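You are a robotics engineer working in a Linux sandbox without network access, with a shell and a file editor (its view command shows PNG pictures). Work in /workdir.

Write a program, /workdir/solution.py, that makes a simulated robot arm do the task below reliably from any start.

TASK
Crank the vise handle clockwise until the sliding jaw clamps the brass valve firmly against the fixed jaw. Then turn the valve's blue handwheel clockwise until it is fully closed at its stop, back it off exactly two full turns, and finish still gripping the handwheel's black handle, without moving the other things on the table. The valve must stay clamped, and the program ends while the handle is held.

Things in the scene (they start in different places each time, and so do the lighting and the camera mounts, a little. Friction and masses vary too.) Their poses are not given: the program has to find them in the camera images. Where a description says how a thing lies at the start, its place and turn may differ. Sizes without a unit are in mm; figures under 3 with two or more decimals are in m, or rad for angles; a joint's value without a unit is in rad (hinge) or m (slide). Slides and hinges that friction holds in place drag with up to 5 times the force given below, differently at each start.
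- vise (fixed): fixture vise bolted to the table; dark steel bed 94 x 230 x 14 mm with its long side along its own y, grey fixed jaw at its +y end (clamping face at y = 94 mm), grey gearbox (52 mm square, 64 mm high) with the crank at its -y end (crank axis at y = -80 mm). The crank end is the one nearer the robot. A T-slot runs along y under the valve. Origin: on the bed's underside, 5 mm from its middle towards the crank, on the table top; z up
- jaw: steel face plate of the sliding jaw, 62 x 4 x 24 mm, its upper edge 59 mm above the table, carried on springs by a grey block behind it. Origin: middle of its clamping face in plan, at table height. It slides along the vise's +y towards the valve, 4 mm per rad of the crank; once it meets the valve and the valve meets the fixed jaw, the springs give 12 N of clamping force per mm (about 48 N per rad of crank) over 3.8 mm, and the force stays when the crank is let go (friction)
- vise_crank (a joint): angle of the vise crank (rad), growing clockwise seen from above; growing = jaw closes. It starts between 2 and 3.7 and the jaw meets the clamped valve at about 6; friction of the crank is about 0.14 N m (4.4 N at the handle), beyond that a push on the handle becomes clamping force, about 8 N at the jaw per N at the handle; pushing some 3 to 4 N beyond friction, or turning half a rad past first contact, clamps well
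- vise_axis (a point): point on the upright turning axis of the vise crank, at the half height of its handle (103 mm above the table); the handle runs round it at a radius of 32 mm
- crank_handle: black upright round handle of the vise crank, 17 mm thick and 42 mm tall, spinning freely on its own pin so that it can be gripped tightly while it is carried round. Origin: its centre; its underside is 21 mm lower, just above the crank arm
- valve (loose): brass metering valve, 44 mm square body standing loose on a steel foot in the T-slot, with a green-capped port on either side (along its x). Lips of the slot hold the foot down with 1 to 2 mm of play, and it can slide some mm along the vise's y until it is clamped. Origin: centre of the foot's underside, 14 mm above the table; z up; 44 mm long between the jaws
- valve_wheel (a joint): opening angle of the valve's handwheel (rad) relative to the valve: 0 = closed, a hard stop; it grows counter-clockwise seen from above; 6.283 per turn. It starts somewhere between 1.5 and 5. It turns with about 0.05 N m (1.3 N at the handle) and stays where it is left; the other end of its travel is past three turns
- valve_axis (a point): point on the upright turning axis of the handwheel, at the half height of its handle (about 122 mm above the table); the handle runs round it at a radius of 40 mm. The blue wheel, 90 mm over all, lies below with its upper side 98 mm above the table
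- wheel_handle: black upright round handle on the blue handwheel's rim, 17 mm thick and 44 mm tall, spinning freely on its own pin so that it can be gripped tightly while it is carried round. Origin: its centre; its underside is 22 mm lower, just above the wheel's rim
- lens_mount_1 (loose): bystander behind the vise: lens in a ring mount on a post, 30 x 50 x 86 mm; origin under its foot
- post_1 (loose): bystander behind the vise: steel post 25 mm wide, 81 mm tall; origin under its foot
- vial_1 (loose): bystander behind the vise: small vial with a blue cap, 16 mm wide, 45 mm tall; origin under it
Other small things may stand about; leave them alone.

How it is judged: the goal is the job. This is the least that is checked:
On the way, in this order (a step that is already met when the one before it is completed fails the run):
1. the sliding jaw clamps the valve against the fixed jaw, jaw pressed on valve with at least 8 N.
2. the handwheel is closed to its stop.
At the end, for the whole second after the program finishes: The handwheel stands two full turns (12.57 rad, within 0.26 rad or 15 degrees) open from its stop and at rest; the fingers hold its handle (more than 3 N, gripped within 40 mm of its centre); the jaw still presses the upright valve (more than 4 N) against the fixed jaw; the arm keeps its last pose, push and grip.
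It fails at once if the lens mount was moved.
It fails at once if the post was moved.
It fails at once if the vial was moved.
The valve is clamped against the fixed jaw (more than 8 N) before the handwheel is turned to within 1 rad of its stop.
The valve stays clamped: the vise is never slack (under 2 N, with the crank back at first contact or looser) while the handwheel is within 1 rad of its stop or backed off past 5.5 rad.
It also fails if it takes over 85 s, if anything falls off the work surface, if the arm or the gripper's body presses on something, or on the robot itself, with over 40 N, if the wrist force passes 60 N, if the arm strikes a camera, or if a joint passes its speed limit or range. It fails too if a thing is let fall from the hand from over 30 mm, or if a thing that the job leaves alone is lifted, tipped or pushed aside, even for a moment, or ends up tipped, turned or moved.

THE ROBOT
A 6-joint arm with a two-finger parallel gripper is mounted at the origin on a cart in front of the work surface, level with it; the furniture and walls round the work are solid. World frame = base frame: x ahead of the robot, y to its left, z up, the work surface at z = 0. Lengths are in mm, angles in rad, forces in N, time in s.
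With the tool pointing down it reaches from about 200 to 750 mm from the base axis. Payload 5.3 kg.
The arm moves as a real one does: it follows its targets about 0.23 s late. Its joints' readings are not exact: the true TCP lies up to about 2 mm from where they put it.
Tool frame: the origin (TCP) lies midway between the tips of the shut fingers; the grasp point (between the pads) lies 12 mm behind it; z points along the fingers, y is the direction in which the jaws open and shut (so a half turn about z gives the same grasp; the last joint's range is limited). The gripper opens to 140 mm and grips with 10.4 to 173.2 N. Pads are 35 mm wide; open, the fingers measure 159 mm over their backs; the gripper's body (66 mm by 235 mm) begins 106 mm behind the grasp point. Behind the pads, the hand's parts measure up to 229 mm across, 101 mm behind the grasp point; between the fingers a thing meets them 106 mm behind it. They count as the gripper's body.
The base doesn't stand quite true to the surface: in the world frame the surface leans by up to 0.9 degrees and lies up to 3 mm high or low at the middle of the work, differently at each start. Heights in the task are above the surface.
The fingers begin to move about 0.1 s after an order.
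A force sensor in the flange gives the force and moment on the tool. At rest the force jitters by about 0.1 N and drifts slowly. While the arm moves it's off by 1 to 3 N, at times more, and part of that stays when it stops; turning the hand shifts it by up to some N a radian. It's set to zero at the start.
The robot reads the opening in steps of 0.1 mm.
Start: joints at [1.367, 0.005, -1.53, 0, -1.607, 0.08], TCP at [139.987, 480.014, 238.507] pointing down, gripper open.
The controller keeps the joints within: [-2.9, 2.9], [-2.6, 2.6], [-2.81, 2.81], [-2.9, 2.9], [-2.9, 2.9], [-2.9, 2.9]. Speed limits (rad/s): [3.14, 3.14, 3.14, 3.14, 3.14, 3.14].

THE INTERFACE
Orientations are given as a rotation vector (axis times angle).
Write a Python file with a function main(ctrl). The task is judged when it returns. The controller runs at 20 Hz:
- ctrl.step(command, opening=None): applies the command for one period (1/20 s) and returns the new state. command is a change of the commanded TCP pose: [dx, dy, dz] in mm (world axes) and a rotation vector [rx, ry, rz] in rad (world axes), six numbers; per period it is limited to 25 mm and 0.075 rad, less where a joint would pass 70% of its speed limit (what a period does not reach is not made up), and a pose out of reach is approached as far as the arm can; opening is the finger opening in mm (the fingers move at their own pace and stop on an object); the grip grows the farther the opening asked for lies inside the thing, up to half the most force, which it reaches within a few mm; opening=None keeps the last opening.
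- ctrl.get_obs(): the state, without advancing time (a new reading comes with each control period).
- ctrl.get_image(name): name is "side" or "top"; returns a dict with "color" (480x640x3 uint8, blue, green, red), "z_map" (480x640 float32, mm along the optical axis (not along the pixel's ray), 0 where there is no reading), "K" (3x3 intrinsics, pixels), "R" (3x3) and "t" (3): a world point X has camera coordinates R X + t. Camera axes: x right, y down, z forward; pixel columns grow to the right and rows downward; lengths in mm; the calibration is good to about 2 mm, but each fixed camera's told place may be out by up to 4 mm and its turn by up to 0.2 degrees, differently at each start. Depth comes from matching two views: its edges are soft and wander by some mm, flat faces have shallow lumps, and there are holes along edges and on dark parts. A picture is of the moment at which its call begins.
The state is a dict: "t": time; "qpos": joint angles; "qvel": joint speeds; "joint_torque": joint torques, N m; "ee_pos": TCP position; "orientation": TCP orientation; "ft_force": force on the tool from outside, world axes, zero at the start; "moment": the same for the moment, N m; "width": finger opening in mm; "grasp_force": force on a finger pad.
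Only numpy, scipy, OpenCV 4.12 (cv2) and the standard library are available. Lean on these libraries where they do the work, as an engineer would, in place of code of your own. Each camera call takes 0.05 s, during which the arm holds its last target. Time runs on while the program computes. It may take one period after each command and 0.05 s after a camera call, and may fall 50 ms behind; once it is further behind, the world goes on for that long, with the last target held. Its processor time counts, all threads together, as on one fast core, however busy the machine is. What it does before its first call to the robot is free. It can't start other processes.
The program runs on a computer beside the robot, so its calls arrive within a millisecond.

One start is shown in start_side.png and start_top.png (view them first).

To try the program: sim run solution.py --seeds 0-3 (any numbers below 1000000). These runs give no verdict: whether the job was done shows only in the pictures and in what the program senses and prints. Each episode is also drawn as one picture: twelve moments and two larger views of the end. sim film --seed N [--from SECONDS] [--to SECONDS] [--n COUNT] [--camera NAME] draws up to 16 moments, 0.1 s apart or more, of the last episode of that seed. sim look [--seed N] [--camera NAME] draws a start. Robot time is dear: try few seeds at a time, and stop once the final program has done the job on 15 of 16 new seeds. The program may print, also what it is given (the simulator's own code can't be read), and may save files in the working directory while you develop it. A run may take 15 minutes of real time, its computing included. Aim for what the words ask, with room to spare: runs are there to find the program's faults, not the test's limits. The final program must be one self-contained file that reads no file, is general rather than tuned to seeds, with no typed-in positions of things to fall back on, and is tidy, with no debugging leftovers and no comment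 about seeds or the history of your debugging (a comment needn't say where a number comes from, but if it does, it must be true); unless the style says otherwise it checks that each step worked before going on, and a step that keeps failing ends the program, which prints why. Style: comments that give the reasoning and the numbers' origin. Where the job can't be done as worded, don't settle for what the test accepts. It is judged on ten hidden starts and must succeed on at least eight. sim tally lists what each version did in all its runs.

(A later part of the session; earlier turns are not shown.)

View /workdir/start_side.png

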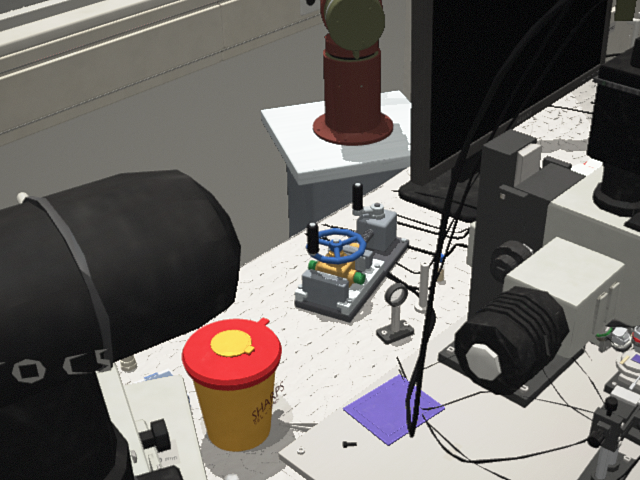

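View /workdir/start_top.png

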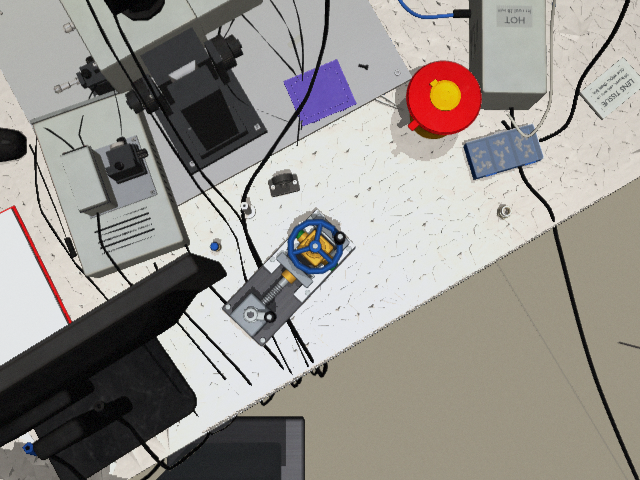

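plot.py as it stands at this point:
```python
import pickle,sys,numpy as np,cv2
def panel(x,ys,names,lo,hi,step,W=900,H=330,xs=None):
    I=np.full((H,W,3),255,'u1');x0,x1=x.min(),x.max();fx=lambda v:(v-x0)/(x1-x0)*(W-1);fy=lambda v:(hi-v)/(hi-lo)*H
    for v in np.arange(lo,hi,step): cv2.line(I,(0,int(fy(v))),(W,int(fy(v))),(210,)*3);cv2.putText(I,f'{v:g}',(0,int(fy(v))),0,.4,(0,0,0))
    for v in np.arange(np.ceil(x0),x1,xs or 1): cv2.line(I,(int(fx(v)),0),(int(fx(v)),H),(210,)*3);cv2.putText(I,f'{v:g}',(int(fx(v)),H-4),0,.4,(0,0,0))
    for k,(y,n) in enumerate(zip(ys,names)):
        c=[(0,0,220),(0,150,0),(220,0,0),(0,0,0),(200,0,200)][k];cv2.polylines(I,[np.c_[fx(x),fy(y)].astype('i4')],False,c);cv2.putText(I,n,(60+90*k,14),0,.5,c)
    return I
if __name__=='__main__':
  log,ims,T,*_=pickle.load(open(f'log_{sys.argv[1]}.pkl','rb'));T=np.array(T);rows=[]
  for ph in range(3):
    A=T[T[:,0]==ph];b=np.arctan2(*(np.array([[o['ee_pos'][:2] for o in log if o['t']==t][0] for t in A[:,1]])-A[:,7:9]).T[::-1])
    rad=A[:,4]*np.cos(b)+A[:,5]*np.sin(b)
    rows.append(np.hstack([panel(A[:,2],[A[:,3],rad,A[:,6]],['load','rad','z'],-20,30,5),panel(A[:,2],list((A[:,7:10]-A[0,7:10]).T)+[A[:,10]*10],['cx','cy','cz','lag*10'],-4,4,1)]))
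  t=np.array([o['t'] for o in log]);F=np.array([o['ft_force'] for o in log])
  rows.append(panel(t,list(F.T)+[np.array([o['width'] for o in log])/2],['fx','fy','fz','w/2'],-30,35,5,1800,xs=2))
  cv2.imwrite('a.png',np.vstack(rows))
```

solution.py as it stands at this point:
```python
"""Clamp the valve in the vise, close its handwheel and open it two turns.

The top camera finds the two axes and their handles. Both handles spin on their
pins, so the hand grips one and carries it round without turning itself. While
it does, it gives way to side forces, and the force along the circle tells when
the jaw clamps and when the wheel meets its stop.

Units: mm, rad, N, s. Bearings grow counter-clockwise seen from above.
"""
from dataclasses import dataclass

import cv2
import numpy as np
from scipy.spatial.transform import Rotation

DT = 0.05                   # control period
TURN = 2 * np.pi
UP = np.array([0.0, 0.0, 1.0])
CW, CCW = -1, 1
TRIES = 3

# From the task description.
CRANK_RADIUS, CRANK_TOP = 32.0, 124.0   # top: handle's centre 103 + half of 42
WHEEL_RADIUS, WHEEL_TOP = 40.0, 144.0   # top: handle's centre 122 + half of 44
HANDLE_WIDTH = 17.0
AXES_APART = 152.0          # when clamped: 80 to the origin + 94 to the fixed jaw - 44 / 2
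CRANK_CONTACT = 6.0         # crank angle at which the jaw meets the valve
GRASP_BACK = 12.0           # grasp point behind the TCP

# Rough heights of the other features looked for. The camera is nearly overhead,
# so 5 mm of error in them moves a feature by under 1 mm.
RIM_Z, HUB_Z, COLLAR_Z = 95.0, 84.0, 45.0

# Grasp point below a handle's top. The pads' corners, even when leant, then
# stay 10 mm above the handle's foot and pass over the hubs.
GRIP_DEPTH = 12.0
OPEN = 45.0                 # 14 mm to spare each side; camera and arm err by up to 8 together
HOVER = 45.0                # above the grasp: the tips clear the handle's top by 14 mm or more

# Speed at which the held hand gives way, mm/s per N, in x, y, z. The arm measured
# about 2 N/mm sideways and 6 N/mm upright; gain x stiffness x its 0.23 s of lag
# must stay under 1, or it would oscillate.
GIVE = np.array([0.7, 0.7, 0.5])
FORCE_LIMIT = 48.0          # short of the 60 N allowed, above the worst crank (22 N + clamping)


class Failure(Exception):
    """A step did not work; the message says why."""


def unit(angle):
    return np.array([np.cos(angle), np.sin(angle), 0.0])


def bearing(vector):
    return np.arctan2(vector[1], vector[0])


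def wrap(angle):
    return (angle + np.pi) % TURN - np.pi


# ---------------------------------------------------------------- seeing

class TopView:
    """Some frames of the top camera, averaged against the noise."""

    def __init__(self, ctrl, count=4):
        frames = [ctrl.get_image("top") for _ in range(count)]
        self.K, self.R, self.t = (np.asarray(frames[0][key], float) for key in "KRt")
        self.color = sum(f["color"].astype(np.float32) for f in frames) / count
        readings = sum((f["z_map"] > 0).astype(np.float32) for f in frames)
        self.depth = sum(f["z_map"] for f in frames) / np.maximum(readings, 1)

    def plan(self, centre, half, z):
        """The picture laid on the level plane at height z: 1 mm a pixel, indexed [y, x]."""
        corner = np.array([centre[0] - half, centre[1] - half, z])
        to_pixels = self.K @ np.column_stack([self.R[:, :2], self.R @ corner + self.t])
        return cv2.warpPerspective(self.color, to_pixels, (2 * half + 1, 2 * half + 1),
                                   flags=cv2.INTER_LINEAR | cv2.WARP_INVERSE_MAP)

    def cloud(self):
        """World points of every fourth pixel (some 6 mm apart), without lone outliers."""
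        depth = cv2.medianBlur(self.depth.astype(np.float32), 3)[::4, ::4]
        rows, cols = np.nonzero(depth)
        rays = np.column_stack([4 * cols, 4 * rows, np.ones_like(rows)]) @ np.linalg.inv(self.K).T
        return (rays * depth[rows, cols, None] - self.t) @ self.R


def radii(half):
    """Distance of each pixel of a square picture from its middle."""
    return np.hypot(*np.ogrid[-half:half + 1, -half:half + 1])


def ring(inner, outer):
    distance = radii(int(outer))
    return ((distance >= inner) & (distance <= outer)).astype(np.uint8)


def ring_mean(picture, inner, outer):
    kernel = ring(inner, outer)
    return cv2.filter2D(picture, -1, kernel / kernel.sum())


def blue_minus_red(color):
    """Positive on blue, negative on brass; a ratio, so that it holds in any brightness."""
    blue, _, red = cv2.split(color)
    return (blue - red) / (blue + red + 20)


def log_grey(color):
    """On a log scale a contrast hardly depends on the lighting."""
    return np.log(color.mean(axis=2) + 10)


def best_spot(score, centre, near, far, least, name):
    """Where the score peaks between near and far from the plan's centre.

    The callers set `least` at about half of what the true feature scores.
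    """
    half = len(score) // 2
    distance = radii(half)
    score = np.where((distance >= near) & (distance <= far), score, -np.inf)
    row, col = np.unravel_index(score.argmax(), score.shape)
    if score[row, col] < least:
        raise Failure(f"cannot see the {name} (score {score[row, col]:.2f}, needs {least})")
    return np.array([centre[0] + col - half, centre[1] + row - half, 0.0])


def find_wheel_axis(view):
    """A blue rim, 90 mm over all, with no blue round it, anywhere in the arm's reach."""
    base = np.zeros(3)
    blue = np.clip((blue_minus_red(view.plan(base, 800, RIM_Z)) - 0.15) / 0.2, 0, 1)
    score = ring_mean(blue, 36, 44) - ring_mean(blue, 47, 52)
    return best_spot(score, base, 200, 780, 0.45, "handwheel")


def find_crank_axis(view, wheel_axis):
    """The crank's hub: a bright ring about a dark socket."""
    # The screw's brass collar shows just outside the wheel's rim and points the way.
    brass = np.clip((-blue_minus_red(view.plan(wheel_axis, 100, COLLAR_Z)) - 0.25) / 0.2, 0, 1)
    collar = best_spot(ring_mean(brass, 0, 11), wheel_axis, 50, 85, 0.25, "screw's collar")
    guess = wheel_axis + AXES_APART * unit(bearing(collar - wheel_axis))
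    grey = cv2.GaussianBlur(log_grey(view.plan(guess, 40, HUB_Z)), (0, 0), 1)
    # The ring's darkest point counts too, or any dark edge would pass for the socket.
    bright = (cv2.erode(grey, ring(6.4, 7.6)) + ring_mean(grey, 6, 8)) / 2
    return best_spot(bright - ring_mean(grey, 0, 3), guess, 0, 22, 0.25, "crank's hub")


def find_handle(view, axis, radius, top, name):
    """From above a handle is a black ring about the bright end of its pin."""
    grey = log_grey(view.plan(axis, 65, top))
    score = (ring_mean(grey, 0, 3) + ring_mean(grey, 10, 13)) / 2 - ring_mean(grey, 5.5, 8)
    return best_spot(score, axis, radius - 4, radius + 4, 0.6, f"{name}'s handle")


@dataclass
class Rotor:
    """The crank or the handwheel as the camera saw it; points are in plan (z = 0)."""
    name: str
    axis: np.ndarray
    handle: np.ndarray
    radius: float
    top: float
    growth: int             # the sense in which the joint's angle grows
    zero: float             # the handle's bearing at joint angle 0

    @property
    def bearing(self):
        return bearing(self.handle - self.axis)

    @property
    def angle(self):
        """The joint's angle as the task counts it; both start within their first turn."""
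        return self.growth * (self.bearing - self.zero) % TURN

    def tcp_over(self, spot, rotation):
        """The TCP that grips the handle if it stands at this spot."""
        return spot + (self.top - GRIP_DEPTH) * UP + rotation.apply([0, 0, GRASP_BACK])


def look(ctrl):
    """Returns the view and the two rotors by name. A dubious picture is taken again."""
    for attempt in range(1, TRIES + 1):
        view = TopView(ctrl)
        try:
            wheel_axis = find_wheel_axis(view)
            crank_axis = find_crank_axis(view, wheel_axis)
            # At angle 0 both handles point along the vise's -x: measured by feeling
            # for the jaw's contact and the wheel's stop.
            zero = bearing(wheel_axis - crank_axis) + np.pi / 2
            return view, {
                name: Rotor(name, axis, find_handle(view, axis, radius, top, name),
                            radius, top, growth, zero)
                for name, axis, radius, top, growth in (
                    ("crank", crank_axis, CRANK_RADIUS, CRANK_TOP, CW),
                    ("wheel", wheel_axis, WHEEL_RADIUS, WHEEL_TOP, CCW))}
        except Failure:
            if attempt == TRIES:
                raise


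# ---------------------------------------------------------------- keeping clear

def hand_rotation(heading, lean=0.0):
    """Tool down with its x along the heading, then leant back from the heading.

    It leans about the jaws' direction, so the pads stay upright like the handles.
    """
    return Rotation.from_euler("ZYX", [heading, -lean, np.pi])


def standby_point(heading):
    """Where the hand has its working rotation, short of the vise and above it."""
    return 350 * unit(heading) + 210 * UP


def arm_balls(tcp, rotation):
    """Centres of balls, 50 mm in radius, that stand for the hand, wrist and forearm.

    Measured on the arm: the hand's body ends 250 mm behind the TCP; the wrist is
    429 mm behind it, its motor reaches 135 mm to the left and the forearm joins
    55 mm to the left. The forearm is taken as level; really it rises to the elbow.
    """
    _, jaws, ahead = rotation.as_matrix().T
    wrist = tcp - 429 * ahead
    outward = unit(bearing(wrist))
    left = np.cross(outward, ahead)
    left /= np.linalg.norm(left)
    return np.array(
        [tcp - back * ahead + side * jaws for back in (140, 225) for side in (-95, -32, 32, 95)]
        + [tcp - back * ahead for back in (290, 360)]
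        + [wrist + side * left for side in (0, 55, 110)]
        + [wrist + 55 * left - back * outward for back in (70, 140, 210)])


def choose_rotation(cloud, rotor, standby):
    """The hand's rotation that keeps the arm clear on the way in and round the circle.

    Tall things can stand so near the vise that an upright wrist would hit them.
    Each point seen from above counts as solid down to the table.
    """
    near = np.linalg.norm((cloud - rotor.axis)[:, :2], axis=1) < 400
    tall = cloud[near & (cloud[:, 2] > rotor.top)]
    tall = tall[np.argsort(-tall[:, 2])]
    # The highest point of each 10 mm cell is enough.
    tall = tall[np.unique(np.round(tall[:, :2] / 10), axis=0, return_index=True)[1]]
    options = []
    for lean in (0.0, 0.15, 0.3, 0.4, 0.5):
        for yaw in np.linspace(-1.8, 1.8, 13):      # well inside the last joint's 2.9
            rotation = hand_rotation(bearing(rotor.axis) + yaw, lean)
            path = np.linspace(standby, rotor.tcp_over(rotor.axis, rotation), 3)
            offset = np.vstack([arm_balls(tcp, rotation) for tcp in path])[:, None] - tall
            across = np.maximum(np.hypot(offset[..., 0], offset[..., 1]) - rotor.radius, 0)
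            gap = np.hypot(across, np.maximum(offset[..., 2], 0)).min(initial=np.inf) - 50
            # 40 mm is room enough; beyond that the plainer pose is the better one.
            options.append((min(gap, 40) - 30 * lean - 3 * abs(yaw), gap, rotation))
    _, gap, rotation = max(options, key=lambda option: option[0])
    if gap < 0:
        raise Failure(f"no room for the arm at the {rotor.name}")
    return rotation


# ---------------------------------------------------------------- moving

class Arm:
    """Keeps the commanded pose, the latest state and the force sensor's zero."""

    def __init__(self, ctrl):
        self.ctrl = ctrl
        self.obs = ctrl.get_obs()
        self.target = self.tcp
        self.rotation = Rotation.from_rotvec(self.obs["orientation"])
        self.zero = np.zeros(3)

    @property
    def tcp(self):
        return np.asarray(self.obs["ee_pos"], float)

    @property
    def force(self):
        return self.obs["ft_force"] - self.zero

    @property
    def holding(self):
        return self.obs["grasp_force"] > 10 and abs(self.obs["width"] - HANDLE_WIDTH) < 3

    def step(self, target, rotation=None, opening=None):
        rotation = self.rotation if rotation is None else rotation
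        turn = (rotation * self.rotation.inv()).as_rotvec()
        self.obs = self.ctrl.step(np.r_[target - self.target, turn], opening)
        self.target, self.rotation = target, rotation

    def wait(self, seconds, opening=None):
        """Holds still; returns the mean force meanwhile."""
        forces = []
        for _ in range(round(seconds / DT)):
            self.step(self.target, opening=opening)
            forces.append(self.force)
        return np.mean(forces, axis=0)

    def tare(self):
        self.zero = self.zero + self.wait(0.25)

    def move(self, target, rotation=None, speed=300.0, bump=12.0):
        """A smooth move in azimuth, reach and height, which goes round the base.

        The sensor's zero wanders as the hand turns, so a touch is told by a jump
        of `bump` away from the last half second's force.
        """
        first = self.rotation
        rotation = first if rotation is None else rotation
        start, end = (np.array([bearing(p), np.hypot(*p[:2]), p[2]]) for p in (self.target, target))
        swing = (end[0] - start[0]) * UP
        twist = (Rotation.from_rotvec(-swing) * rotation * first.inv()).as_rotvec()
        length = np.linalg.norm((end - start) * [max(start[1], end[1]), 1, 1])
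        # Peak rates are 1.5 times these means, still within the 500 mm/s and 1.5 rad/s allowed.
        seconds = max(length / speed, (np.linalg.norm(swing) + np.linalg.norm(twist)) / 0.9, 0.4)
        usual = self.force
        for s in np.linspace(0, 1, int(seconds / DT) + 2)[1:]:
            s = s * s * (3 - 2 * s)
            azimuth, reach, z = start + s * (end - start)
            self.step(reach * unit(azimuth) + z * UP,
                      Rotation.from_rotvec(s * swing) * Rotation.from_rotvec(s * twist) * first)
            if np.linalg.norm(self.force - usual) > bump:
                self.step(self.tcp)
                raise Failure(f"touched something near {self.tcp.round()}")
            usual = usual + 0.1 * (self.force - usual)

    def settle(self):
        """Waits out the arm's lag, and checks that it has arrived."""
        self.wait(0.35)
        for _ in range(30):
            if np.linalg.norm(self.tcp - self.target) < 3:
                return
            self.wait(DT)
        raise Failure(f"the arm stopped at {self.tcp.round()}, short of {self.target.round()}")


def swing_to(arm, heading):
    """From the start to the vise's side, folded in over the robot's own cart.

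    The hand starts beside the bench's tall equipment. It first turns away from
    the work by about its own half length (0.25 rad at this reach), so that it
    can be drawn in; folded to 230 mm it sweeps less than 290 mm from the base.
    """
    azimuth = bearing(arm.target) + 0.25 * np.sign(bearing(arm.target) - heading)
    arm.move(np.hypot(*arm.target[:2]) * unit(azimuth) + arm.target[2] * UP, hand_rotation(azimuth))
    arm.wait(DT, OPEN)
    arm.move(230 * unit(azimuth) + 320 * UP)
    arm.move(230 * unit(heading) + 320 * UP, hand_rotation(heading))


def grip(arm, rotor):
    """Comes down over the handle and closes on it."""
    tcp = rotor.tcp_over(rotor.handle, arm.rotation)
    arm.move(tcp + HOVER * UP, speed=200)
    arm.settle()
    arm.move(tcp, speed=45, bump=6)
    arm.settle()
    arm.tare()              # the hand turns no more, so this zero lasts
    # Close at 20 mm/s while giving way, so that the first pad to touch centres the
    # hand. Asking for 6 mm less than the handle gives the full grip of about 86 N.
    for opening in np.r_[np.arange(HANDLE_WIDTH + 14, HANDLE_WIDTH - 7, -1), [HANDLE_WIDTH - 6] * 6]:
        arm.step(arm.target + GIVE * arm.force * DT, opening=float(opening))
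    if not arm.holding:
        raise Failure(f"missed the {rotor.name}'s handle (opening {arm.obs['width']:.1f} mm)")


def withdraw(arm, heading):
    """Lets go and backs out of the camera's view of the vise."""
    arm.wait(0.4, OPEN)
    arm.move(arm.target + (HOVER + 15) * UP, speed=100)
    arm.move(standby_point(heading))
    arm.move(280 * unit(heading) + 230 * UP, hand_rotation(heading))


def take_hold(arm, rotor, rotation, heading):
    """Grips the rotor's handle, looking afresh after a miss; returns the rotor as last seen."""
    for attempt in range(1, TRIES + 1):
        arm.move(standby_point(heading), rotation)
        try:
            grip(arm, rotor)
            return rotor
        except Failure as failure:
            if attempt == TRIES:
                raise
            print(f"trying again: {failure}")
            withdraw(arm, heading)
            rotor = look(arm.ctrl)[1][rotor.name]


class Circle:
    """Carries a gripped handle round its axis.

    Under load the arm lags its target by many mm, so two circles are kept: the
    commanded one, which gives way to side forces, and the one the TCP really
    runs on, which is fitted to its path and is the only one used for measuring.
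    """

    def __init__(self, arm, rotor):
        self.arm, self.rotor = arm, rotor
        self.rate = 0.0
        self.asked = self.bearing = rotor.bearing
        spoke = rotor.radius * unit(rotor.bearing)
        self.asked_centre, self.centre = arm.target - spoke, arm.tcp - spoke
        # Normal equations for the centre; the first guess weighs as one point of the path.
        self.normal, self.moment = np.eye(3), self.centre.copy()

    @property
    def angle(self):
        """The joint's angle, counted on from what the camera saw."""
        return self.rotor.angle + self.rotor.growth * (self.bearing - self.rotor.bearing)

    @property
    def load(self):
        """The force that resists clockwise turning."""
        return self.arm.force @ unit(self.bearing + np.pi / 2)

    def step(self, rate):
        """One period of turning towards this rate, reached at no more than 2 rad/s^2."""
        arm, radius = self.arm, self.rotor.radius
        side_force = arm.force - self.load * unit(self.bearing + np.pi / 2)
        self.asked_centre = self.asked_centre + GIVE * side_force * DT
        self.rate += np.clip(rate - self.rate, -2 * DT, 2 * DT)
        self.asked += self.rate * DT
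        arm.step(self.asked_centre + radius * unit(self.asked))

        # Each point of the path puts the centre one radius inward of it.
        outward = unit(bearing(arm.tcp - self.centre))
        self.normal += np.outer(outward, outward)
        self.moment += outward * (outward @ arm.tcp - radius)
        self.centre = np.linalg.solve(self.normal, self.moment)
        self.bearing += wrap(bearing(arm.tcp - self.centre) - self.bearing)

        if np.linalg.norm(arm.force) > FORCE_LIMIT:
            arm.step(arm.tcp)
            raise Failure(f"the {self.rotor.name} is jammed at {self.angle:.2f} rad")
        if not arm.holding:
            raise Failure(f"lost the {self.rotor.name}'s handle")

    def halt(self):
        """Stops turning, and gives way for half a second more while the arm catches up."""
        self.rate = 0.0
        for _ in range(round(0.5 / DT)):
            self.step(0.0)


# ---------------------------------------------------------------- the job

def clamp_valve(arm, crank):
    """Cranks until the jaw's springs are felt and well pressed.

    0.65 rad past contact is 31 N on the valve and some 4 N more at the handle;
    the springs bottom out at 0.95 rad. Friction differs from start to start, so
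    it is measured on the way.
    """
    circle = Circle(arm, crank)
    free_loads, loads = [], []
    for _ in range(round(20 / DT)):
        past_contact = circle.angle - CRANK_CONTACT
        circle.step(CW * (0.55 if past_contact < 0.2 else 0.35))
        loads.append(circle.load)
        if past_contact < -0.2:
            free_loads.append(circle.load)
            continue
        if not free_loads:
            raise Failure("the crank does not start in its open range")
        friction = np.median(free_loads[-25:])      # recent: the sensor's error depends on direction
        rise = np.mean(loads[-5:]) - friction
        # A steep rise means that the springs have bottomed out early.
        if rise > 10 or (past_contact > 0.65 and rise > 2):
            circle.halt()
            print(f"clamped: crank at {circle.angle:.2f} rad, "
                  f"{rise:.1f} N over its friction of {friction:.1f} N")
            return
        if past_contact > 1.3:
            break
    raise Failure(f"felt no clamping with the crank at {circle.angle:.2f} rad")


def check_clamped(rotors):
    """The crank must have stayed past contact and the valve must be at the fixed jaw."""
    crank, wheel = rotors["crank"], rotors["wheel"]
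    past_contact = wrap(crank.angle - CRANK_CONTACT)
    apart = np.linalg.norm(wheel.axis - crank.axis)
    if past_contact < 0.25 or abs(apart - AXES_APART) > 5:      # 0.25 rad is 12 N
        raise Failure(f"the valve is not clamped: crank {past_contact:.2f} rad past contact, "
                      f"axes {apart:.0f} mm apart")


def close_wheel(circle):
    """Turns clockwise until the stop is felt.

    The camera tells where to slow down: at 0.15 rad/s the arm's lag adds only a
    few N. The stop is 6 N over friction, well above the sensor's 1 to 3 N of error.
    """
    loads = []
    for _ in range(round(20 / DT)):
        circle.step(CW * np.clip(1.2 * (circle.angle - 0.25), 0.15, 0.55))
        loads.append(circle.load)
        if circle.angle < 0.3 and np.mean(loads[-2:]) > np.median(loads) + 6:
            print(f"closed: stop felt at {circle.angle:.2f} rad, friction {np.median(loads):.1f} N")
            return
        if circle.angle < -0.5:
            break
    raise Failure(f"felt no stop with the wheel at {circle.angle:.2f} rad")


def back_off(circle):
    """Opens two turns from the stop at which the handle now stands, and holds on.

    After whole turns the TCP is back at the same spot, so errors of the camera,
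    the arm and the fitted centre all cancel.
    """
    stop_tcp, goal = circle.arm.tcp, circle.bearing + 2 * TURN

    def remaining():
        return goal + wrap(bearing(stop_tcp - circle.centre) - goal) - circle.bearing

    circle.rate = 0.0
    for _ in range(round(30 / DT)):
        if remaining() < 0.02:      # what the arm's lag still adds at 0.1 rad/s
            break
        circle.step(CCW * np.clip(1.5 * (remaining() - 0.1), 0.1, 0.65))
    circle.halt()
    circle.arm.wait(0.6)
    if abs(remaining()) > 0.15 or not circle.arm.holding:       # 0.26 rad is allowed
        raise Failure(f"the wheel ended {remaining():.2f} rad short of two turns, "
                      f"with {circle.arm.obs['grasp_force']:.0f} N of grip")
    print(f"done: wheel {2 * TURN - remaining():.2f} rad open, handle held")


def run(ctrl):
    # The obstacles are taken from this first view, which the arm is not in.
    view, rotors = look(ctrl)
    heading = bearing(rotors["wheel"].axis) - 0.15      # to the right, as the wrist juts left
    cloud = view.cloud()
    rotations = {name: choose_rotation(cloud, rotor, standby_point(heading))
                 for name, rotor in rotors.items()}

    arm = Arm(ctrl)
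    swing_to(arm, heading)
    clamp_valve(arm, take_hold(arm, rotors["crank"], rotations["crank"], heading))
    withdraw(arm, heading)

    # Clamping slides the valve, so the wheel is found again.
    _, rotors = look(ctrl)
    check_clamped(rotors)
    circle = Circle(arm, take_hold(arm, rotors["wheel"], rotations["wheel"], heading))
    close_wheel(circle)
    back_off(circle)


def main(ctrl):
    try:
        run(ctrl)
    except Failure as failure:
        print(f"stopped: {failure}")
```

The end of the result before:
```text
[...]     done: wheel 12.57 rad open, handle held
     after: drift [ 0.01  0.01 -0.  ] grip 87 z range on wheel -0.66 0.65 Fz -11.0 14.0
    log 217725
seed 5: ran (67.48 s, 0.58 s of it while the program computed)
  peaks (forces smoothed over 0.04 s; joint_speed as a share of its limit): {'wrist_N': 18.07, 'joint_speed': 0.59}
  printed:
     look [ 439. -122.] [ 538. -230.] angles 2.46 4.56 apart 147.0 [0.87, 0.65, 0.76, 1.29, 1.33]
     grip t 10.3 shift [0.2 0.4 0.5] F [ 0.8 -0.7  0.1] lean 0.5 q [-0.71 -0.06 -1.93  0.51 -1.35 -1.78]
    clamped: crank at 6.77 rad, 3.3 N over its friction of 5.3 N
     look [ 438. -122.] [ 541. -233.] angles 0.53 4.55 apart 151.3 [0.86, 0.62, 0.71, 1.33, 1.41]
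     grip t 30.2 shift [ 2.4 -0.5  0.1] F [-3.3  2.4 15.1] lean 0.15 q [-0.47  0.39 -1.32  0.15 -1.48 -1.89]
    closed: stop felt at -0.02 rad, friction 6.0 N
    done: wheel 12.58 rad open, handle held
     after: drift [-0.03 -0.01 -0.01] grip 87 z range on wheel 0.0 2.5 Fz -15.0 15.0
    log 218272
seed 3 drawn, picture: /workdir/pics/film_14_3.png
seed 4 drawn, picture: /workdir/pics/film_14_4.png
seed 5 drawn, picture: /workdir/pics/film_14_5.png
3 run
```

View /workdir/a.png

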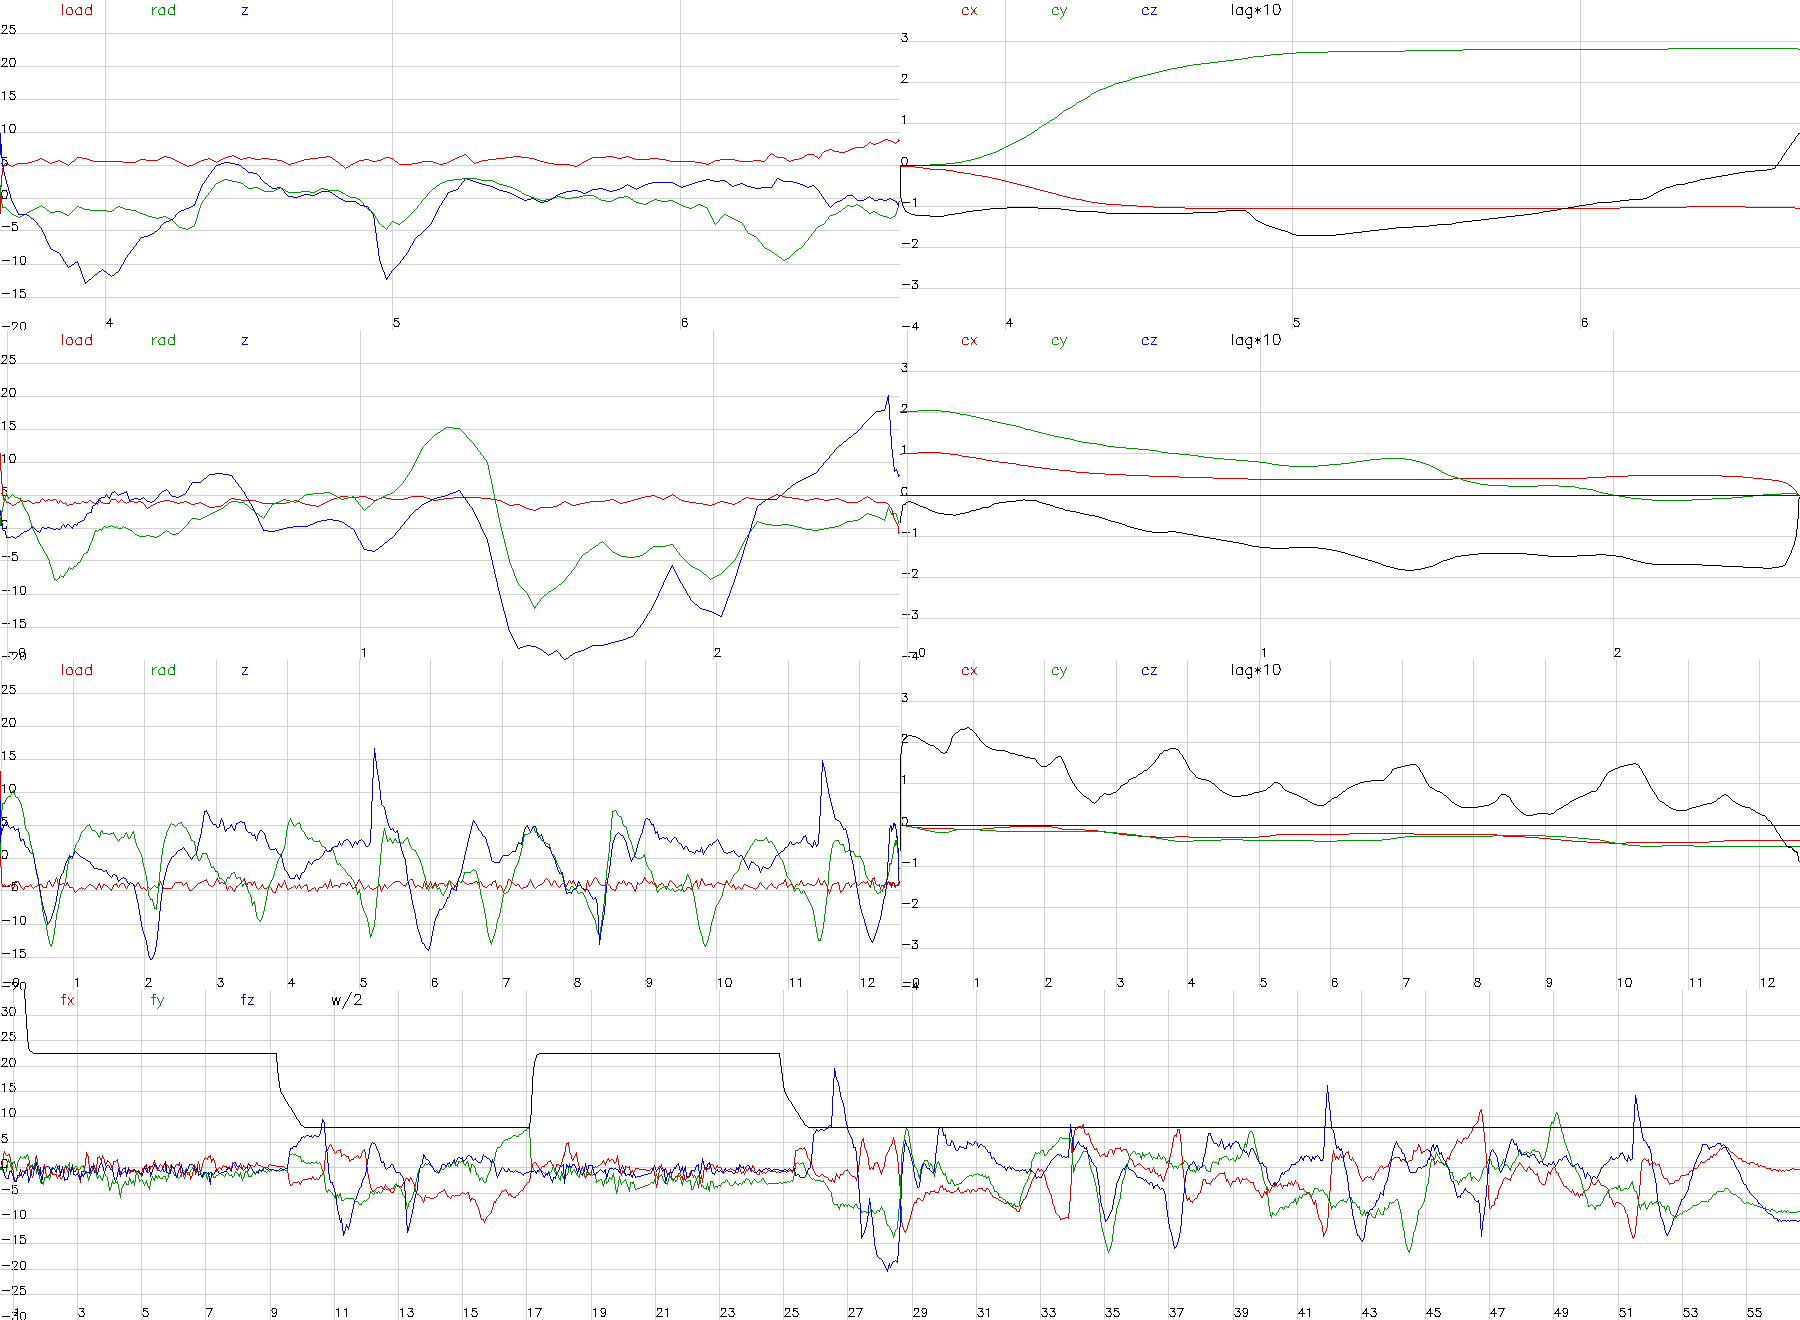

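```bash
cd /workdir; cat > z.py <<'E'
from plot import *
rows=[]
for k in sys.argv[1:]:
    log,ims,T,*_=pickle.load(open(f'log_{k}.pkl','rb'));T=np.array(T)
    t=np.array([o['t'] for o in log]);P=np.array([o['ee_pos'] for o in log]);A=T[T[:,0]>0];p=P[np.searchsorted(t,A[:,1])]
    r=np.hypot(*(p[:,:2]-A[-1,7:9]).T)-40;C=T[T[:,0]==0]
    rows.append(np.hstack([panel(A[:,1],[p[:,2]-p[0,2],r,A[:,6]/10],['z','r','fz/10'],-3,4,1,1100,240,2),panel(C[:,2],[C[:,3]],['load'],2,14,1,600,240)]))
cv2.imwrite('a.png',np.vstack(rows))
E
python3 z.py 217380 218272; cp a.png b.png
python3 - <<'E'
s=open('solution.py').read()
s=s.replace("""FORCE_LIMIT =""","""# When a joint of the arm reverses, its friction tugs the handle up or down by some 15 N.
# Pressing down a little keeps the upward tugs from lifting the valve in its slot.
PRESS = 7.0
FORCE_LIMIT =""")
s=s.replace("GIVE * side_force * DT","GIVE * (side_force - PRESS * UP) * DT")
s=s.replace("rise > 2)","rise > 3.5)").replace("past_contact > 1.3","past_contact > 1.5")
s=s.replace("""    0.65 rad past contact is 31 N on the valve and some 4 N more at the handle;
    the springs bottom out at 0.95 rad. Friction differs from start to start, so
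    it is measured on the way.""","""    Both signs must agree: 0.65 rad past the expected contact (48 N/rad: 31 N on the
    valve) and 3.5 N more at the handle (8 to 1: 28 N). Friction differs from start
    to start, so it is measured on the way.""")
s=s.replace("springs have bottomed out early.","springs have bottomed out: tight in any case.")
open('solution.py','w').write(s)
E
cat solution.py wrap.txt > dev.py; sim run dev.py --seeds 3,5 ; python3 z.py 217380 218272; python3 -c "
import cv2,numpy as np;cv2.imwrite('a.png',np.vstack([cv2.imread('b.png'),cv2.imread('a.png')]))"
```

View /workdir/a.png

View /workdir/pics/film_14_5.png

```text
seed 3: ran (59.21 s, 0.56 s of it while the program computed)
  peaks (forces smoothed over 0.04 s; joint_speed as a share of its limit): {'wrist_N': 22.45, 'joint_speed': 0.48}
  printed:
     look [ 462. -244.] [ 574. -341.] angles 3.63 2.51 apart 147.9 [0.87, 0.65, 0.67, 1.27, 1.25]
     grip t 10.4 shift [-0.3  0.6  0.1] F [-2.5  1.7  6.5] lean 0.15 q [-0.57  0.01 -1.8   0.15 -1.29 -1.33]
    clamped: crank at 7.01 rad, 3.5 N over its friction of 5.9 N
     look [ 463. -243.] [ 577. -343.] angles 0.52 2.54 apart 151.2 [0.88, 0.65, 0.66, 1.23, 1.23]
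     grip t 27.2 shift [0.7 1.1 0.3] F [-1.  -0.2 10.5] lean 0.0 q [-0.52  0.39 -1.33 -0.   -1.43  0.32]
    closed: stop felt at -0.01 rad, friction 4.1 N
    done: wheel 12.57 rad open, handle held
     after: drift [ 0.02 -0.01  0.  ] grip 86 z range on wheel -0.08 1.54 Fz -12.0 23.0
    log 217380
seed 5: ran (68.24 s, 0.59 s of it while the program computed)
  peaks (forces smoothed over 0.04 s; joint_speed as a share of its limit): {'wrist_N': 24.84, 'joint_speed': 0.59}
  printed:
     look [ 439. -122.] [ 538. -230.] angles 2.46 4.56 apart 147.0 [0.87, 0.65, 0.76, 1.29, 1.33]
     grip t 10.3 shift [0.2 0.4 0.5] F [ 0.8 -0.7  0.1] lean 0.5 q [-0.71 -0.06 -1.93  0.51 -1.35 -1.78]
    clamped: crank at 6.78 rad, 3.8 N over its friction of 5.1 N
     look [ 438. -122.] [ 541. -233.] angles 0.53 4.55 apart 151.3 [0.86, 0.62, 0.71, 1.32, 1.41]
     grip t 30.5 shift [ 2.2 -0.4  0.1] F [-3.9  4.2 16.1] lean 0.15 q [-0.47  0.39 -1.32  0.15 -1.48 -1.89]
    closed: stop felt at -0.01 rad, friction 5.8 N
    done: wheel 12.57 rad open, handle held
     after: drift [-0.01  0.03 -0.02] grip 87 z range on wheel -0.12 2.5 Fz -6.0 22.0
    log 218272
seed 3 drawn, picture: /workdir/pics/film_16_3.png
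seed 5 drawn, picture: /workdir/pics/film_16_5.png
2 run
```

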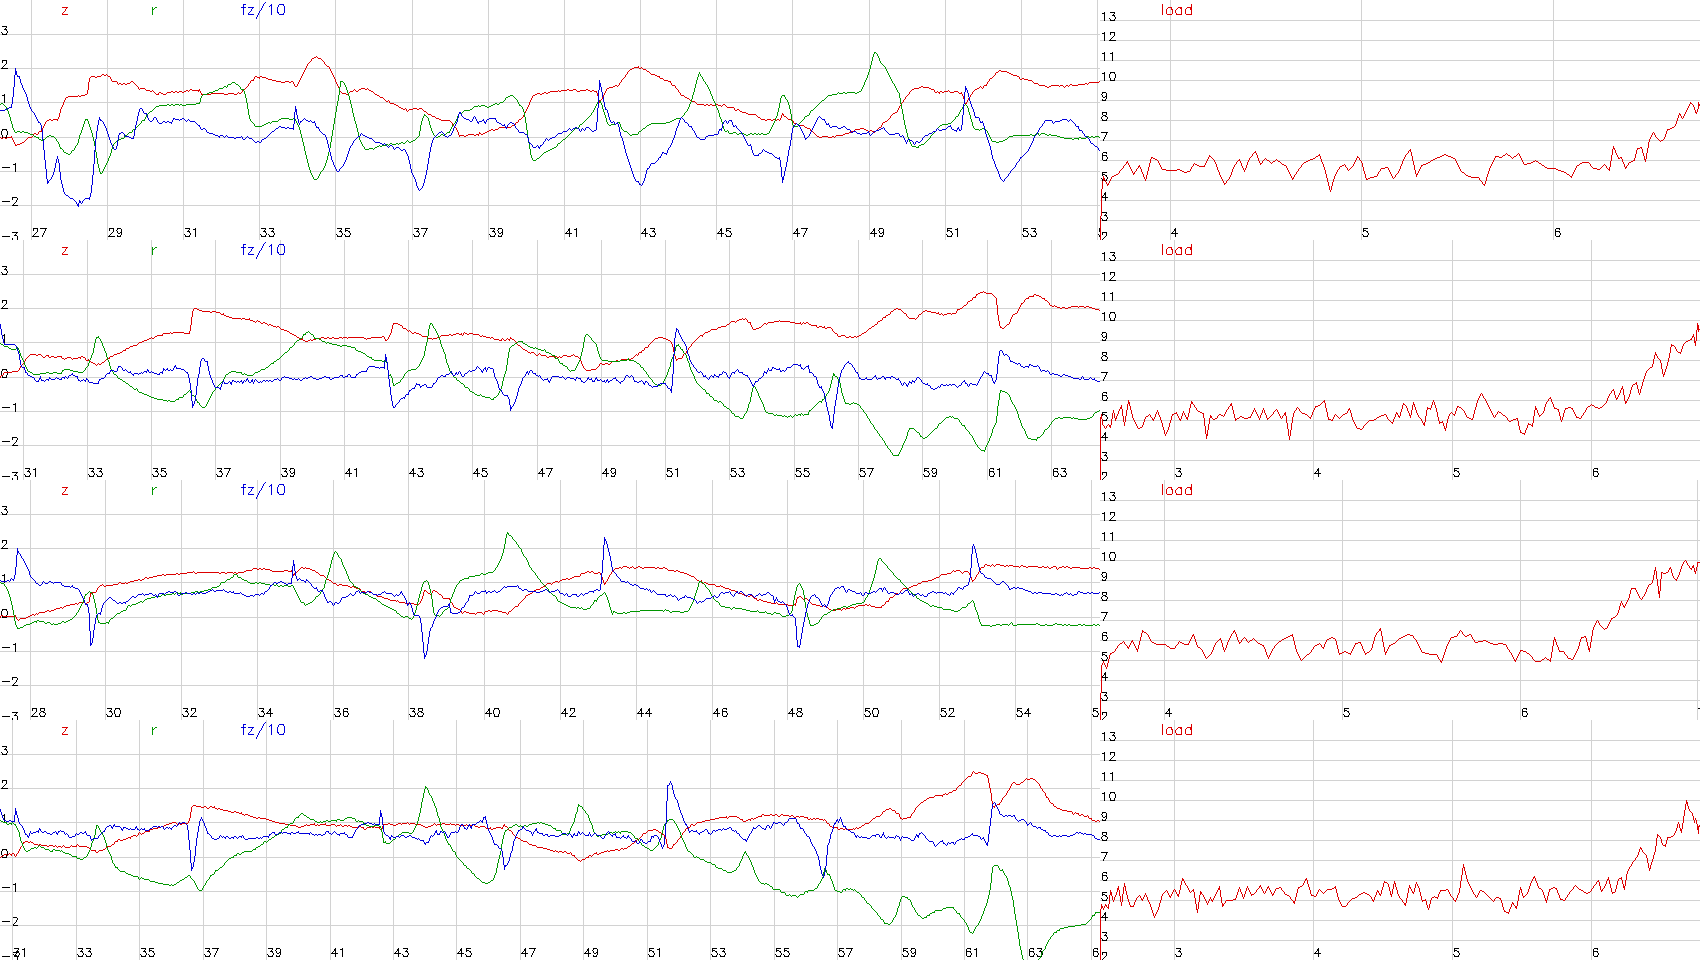

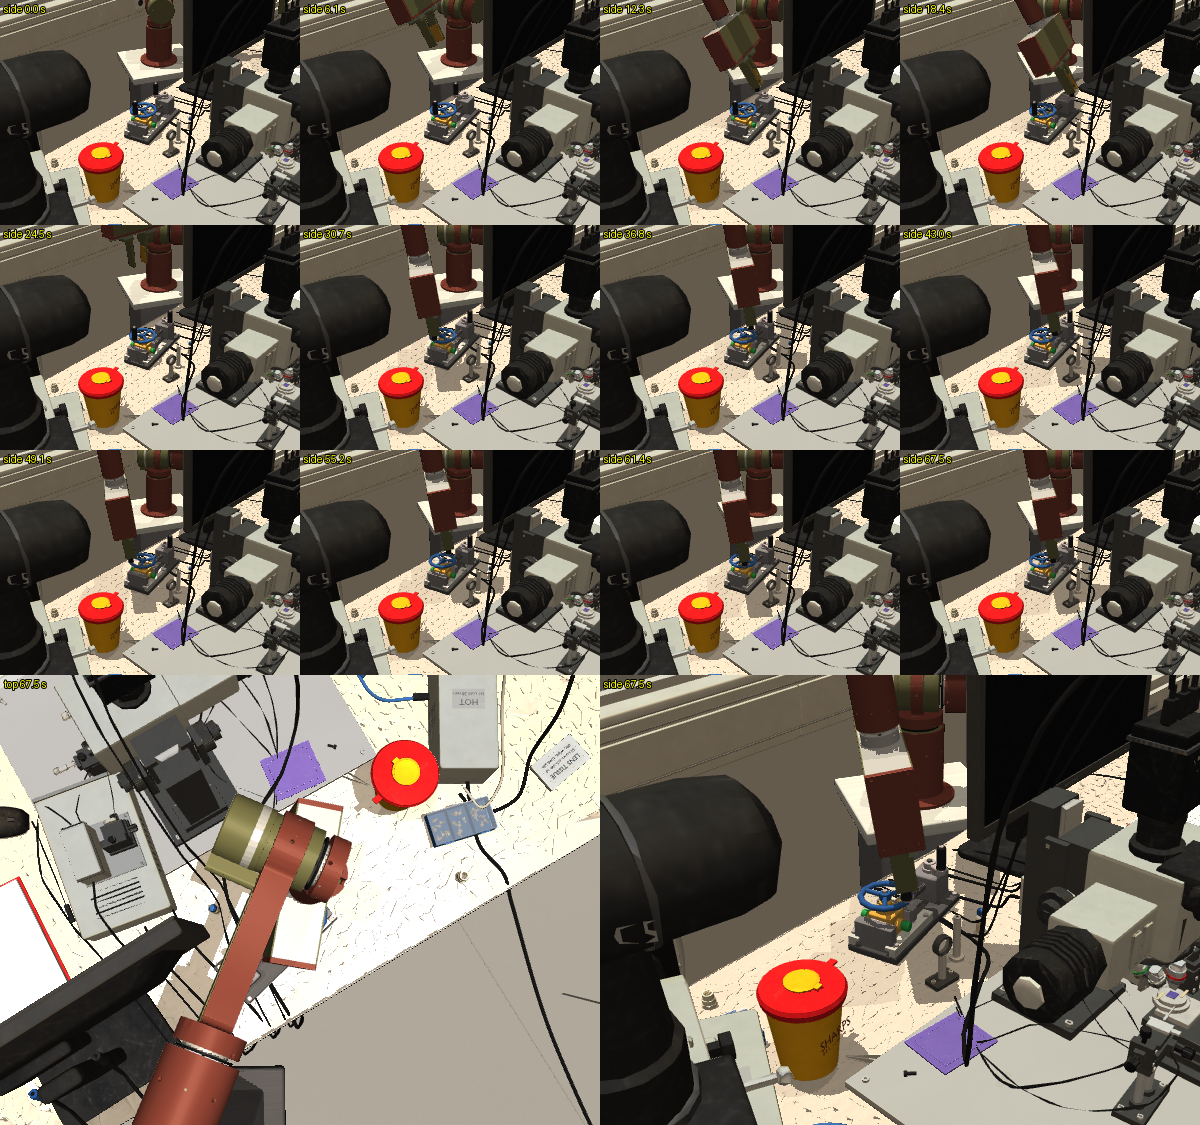

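```bash
cd /workdir; cat > fin.py <<'E'
import pickle,sys,numpy as np,cv2
from solution import *
class C:
    def __init__(s,l): s.l=l;s.i=0
    def get_image(s,n): s.i+=1;return s.l[s.i%len(s.l)]
out=[]
for k in sys.argv[1:]:
    log,ims,T,side,top=pickle.load(open(f'log_{k}.pkl','rb'));T=np.array(T)
    _,r0=look(C(ims[:4]));_,r=look(C(ims[4:8]));v=TopView(C([top]))
    try:
        h=find_handle(v,r['crank'].axis,32,124,'c');print(k,'crank after release',r['crank'].angle,'end',(r['crank'].zero-bearing(h-r['crank'].axis))%TURN)
    except Failure as e: print(e)
    row=[]
    for im,w in ((pickle.load(open(f'cap_{k}.pkl','rb'))['side'][0],r0['wheel']),(side,r['wheel'])):
        pr=lambda X:(lambda p:p[:2]/p[2])(im['K']@(im['R']@X+im['t']))
        c=pr(w.axis+85*UP).round().astype(int);I=cv2.resize(im['color'][c[1]-55:c[1]+55,c[0]-55:c[0]+55],None,fx=5,fy=5,interpolation=cv2.INTER_CUBIC)
        for a in np.arange(0,6.28,.2): cv2.circle(I,tuple(((pr(w.axis+40*unit(a)+94*UP)-c+55.5)*5).astype(int).tolist()),1,(0,0,255),-1)
        row.append(I)
    t=np.array([o['t'] for o in log]);P=np.array([o['ee_pos'] for o in log]);I=np.full((550,550,3),255,'u1')
    cv2.circle(I,(275,275),240,(200,200,200))
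    for ph,col in((1,(0,150,0)),(2,(0,0,255))):
        A=T[T[:,0]==ph];p=P[np.searchsorted(t,A[:,1])][:,:2]-T[-1,7:9];cv2.polylines(I,[(275+6*p*[1,-1]).astype('i4')],False,col)
    R=Rotation.from_rotvec([o['orientation'] for o in log]);i0=np.searchsorted(t,T[T[:,0]==1][0,1]);print(np.array([(R[i]*R[i0].inv()).as_rotvec() for i in range(i0,len(t),40)]).round(3))
    print(np.array([o['moment'] for o in log[i0::40]]).round(2))
    out.append(np.hstack(row+[I]))
cv2.imwrite('a.png',np.vstack(out))
E
python3 fin.py 217380 218272
```

View /workdir/a.png

```text
217380 crank after release 0.5193099244857302 end 0.5193099244857302
[[ 0.     0.     0.   ]
 [ 0.003  0.006 -0.001]
 [-0.001 -0.002  0.001]
 [-0.001 -0.002  0.   ]
 [ 0.001 -0.     0.004]
 [ 0.004  0.004  0.004]
 [-0.    -0.004  0.001]
 [ 0.    -0.003 -0.003]
 [ 0.    -0.003 -0.005]
 [ 0.003  0.003 -0.004]
 [ 0.004  0.006  0.001]
 [-0.002 -0.006 -0.   ]
 [-0.003 -0.007 -0.004]
 [-0.002 -0.006 -0.003]
 [ 0.001  0.    -0.003]
 [ 0.001  0.    -0.003]]
[[ 0.22  0.01 -0.01]
 [-0.75  0.96 -0.03]
 [ 0.28  1.11 -0.02]
 [-1.18  1.98 -0.02]
 [ 1.19 -2.08 -0.03]
 [ 0.43 -0.73 -0.03]
 [ 1.11 -0.03 -0.01]
 [ 0.63  0.97 -0.04]
 [-0.91  1.89 -0.02]
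 [-0.74 -0.7  -0.01]
 [ 0.76 -0.43 -0.04]
 [ 0.36  1.28 -0.01]
 [-0.44  1.07 -0.02]
 [-1.14 -1.95 -0.  ]
 [-0.8  -0.53 -0.03]
 [-0.71 -0.61 -0.02]]
cannot see the c's handle (score 0.44, needs 0.6)
[[ 0.     0.     0.   ]
 [ 0.004  0.005  0.005]
 [ 0.004  0.008  0.001]
 [ 0.002  0.012  0.002]
 [ 0.001  0.004  0.004]
 [ 0.001  0.004  0.006]
 [ 0.003  0.007  0.008]
 [ 0.001  0.005  0.005]
 [ 0.002 -0.002  0.006]
 [ 0.006  0.001  0.005]
 [ 0.001 -0.002 -0.001]
 [ 0.001  0.003  0.003]
 [ 0.003  0.008  0.008]
 [ 0.007  0.005  0.006]
 [ 0.002  0.005  0.003]
 [-0.005 -0.005 -0.003]
 [-0.002 -0.005  0.003]
 [ 0.003  0.005  0.003]
 [ 0.003  0.007  0.002]]
[[ 0.95  1.08  0.21]
 [-1.62 -1.35 -0.13]
 [-1.98  0.5   0.14]
 [-2.23  0.13  0.09]
 [ 1.51  1.12  0.27]
 [ 0.92  1.01  0.22]
 [ 2.82  1.67  0.33]
 [-1.38 -1.96 -0.2 ]
 [ 0.88 -1.86 -0.16]
 [ 0.69  1.27  0.24]
 [-2.4  -0.01 -0.03]
 [-0.51 -2.69 -0.32]
 [ 1.89 -1.3  -0.08]
 [ 0.44 -1.2  -0.07]
 [-2.14  3.13  0.41]
 [-5.15 -1.28 -0.31]
 [-0.32 -4.96 -0.64]
 [-0.59 -1.91 -0.23]
 [-1.54 -0.89 -0.09]]
```

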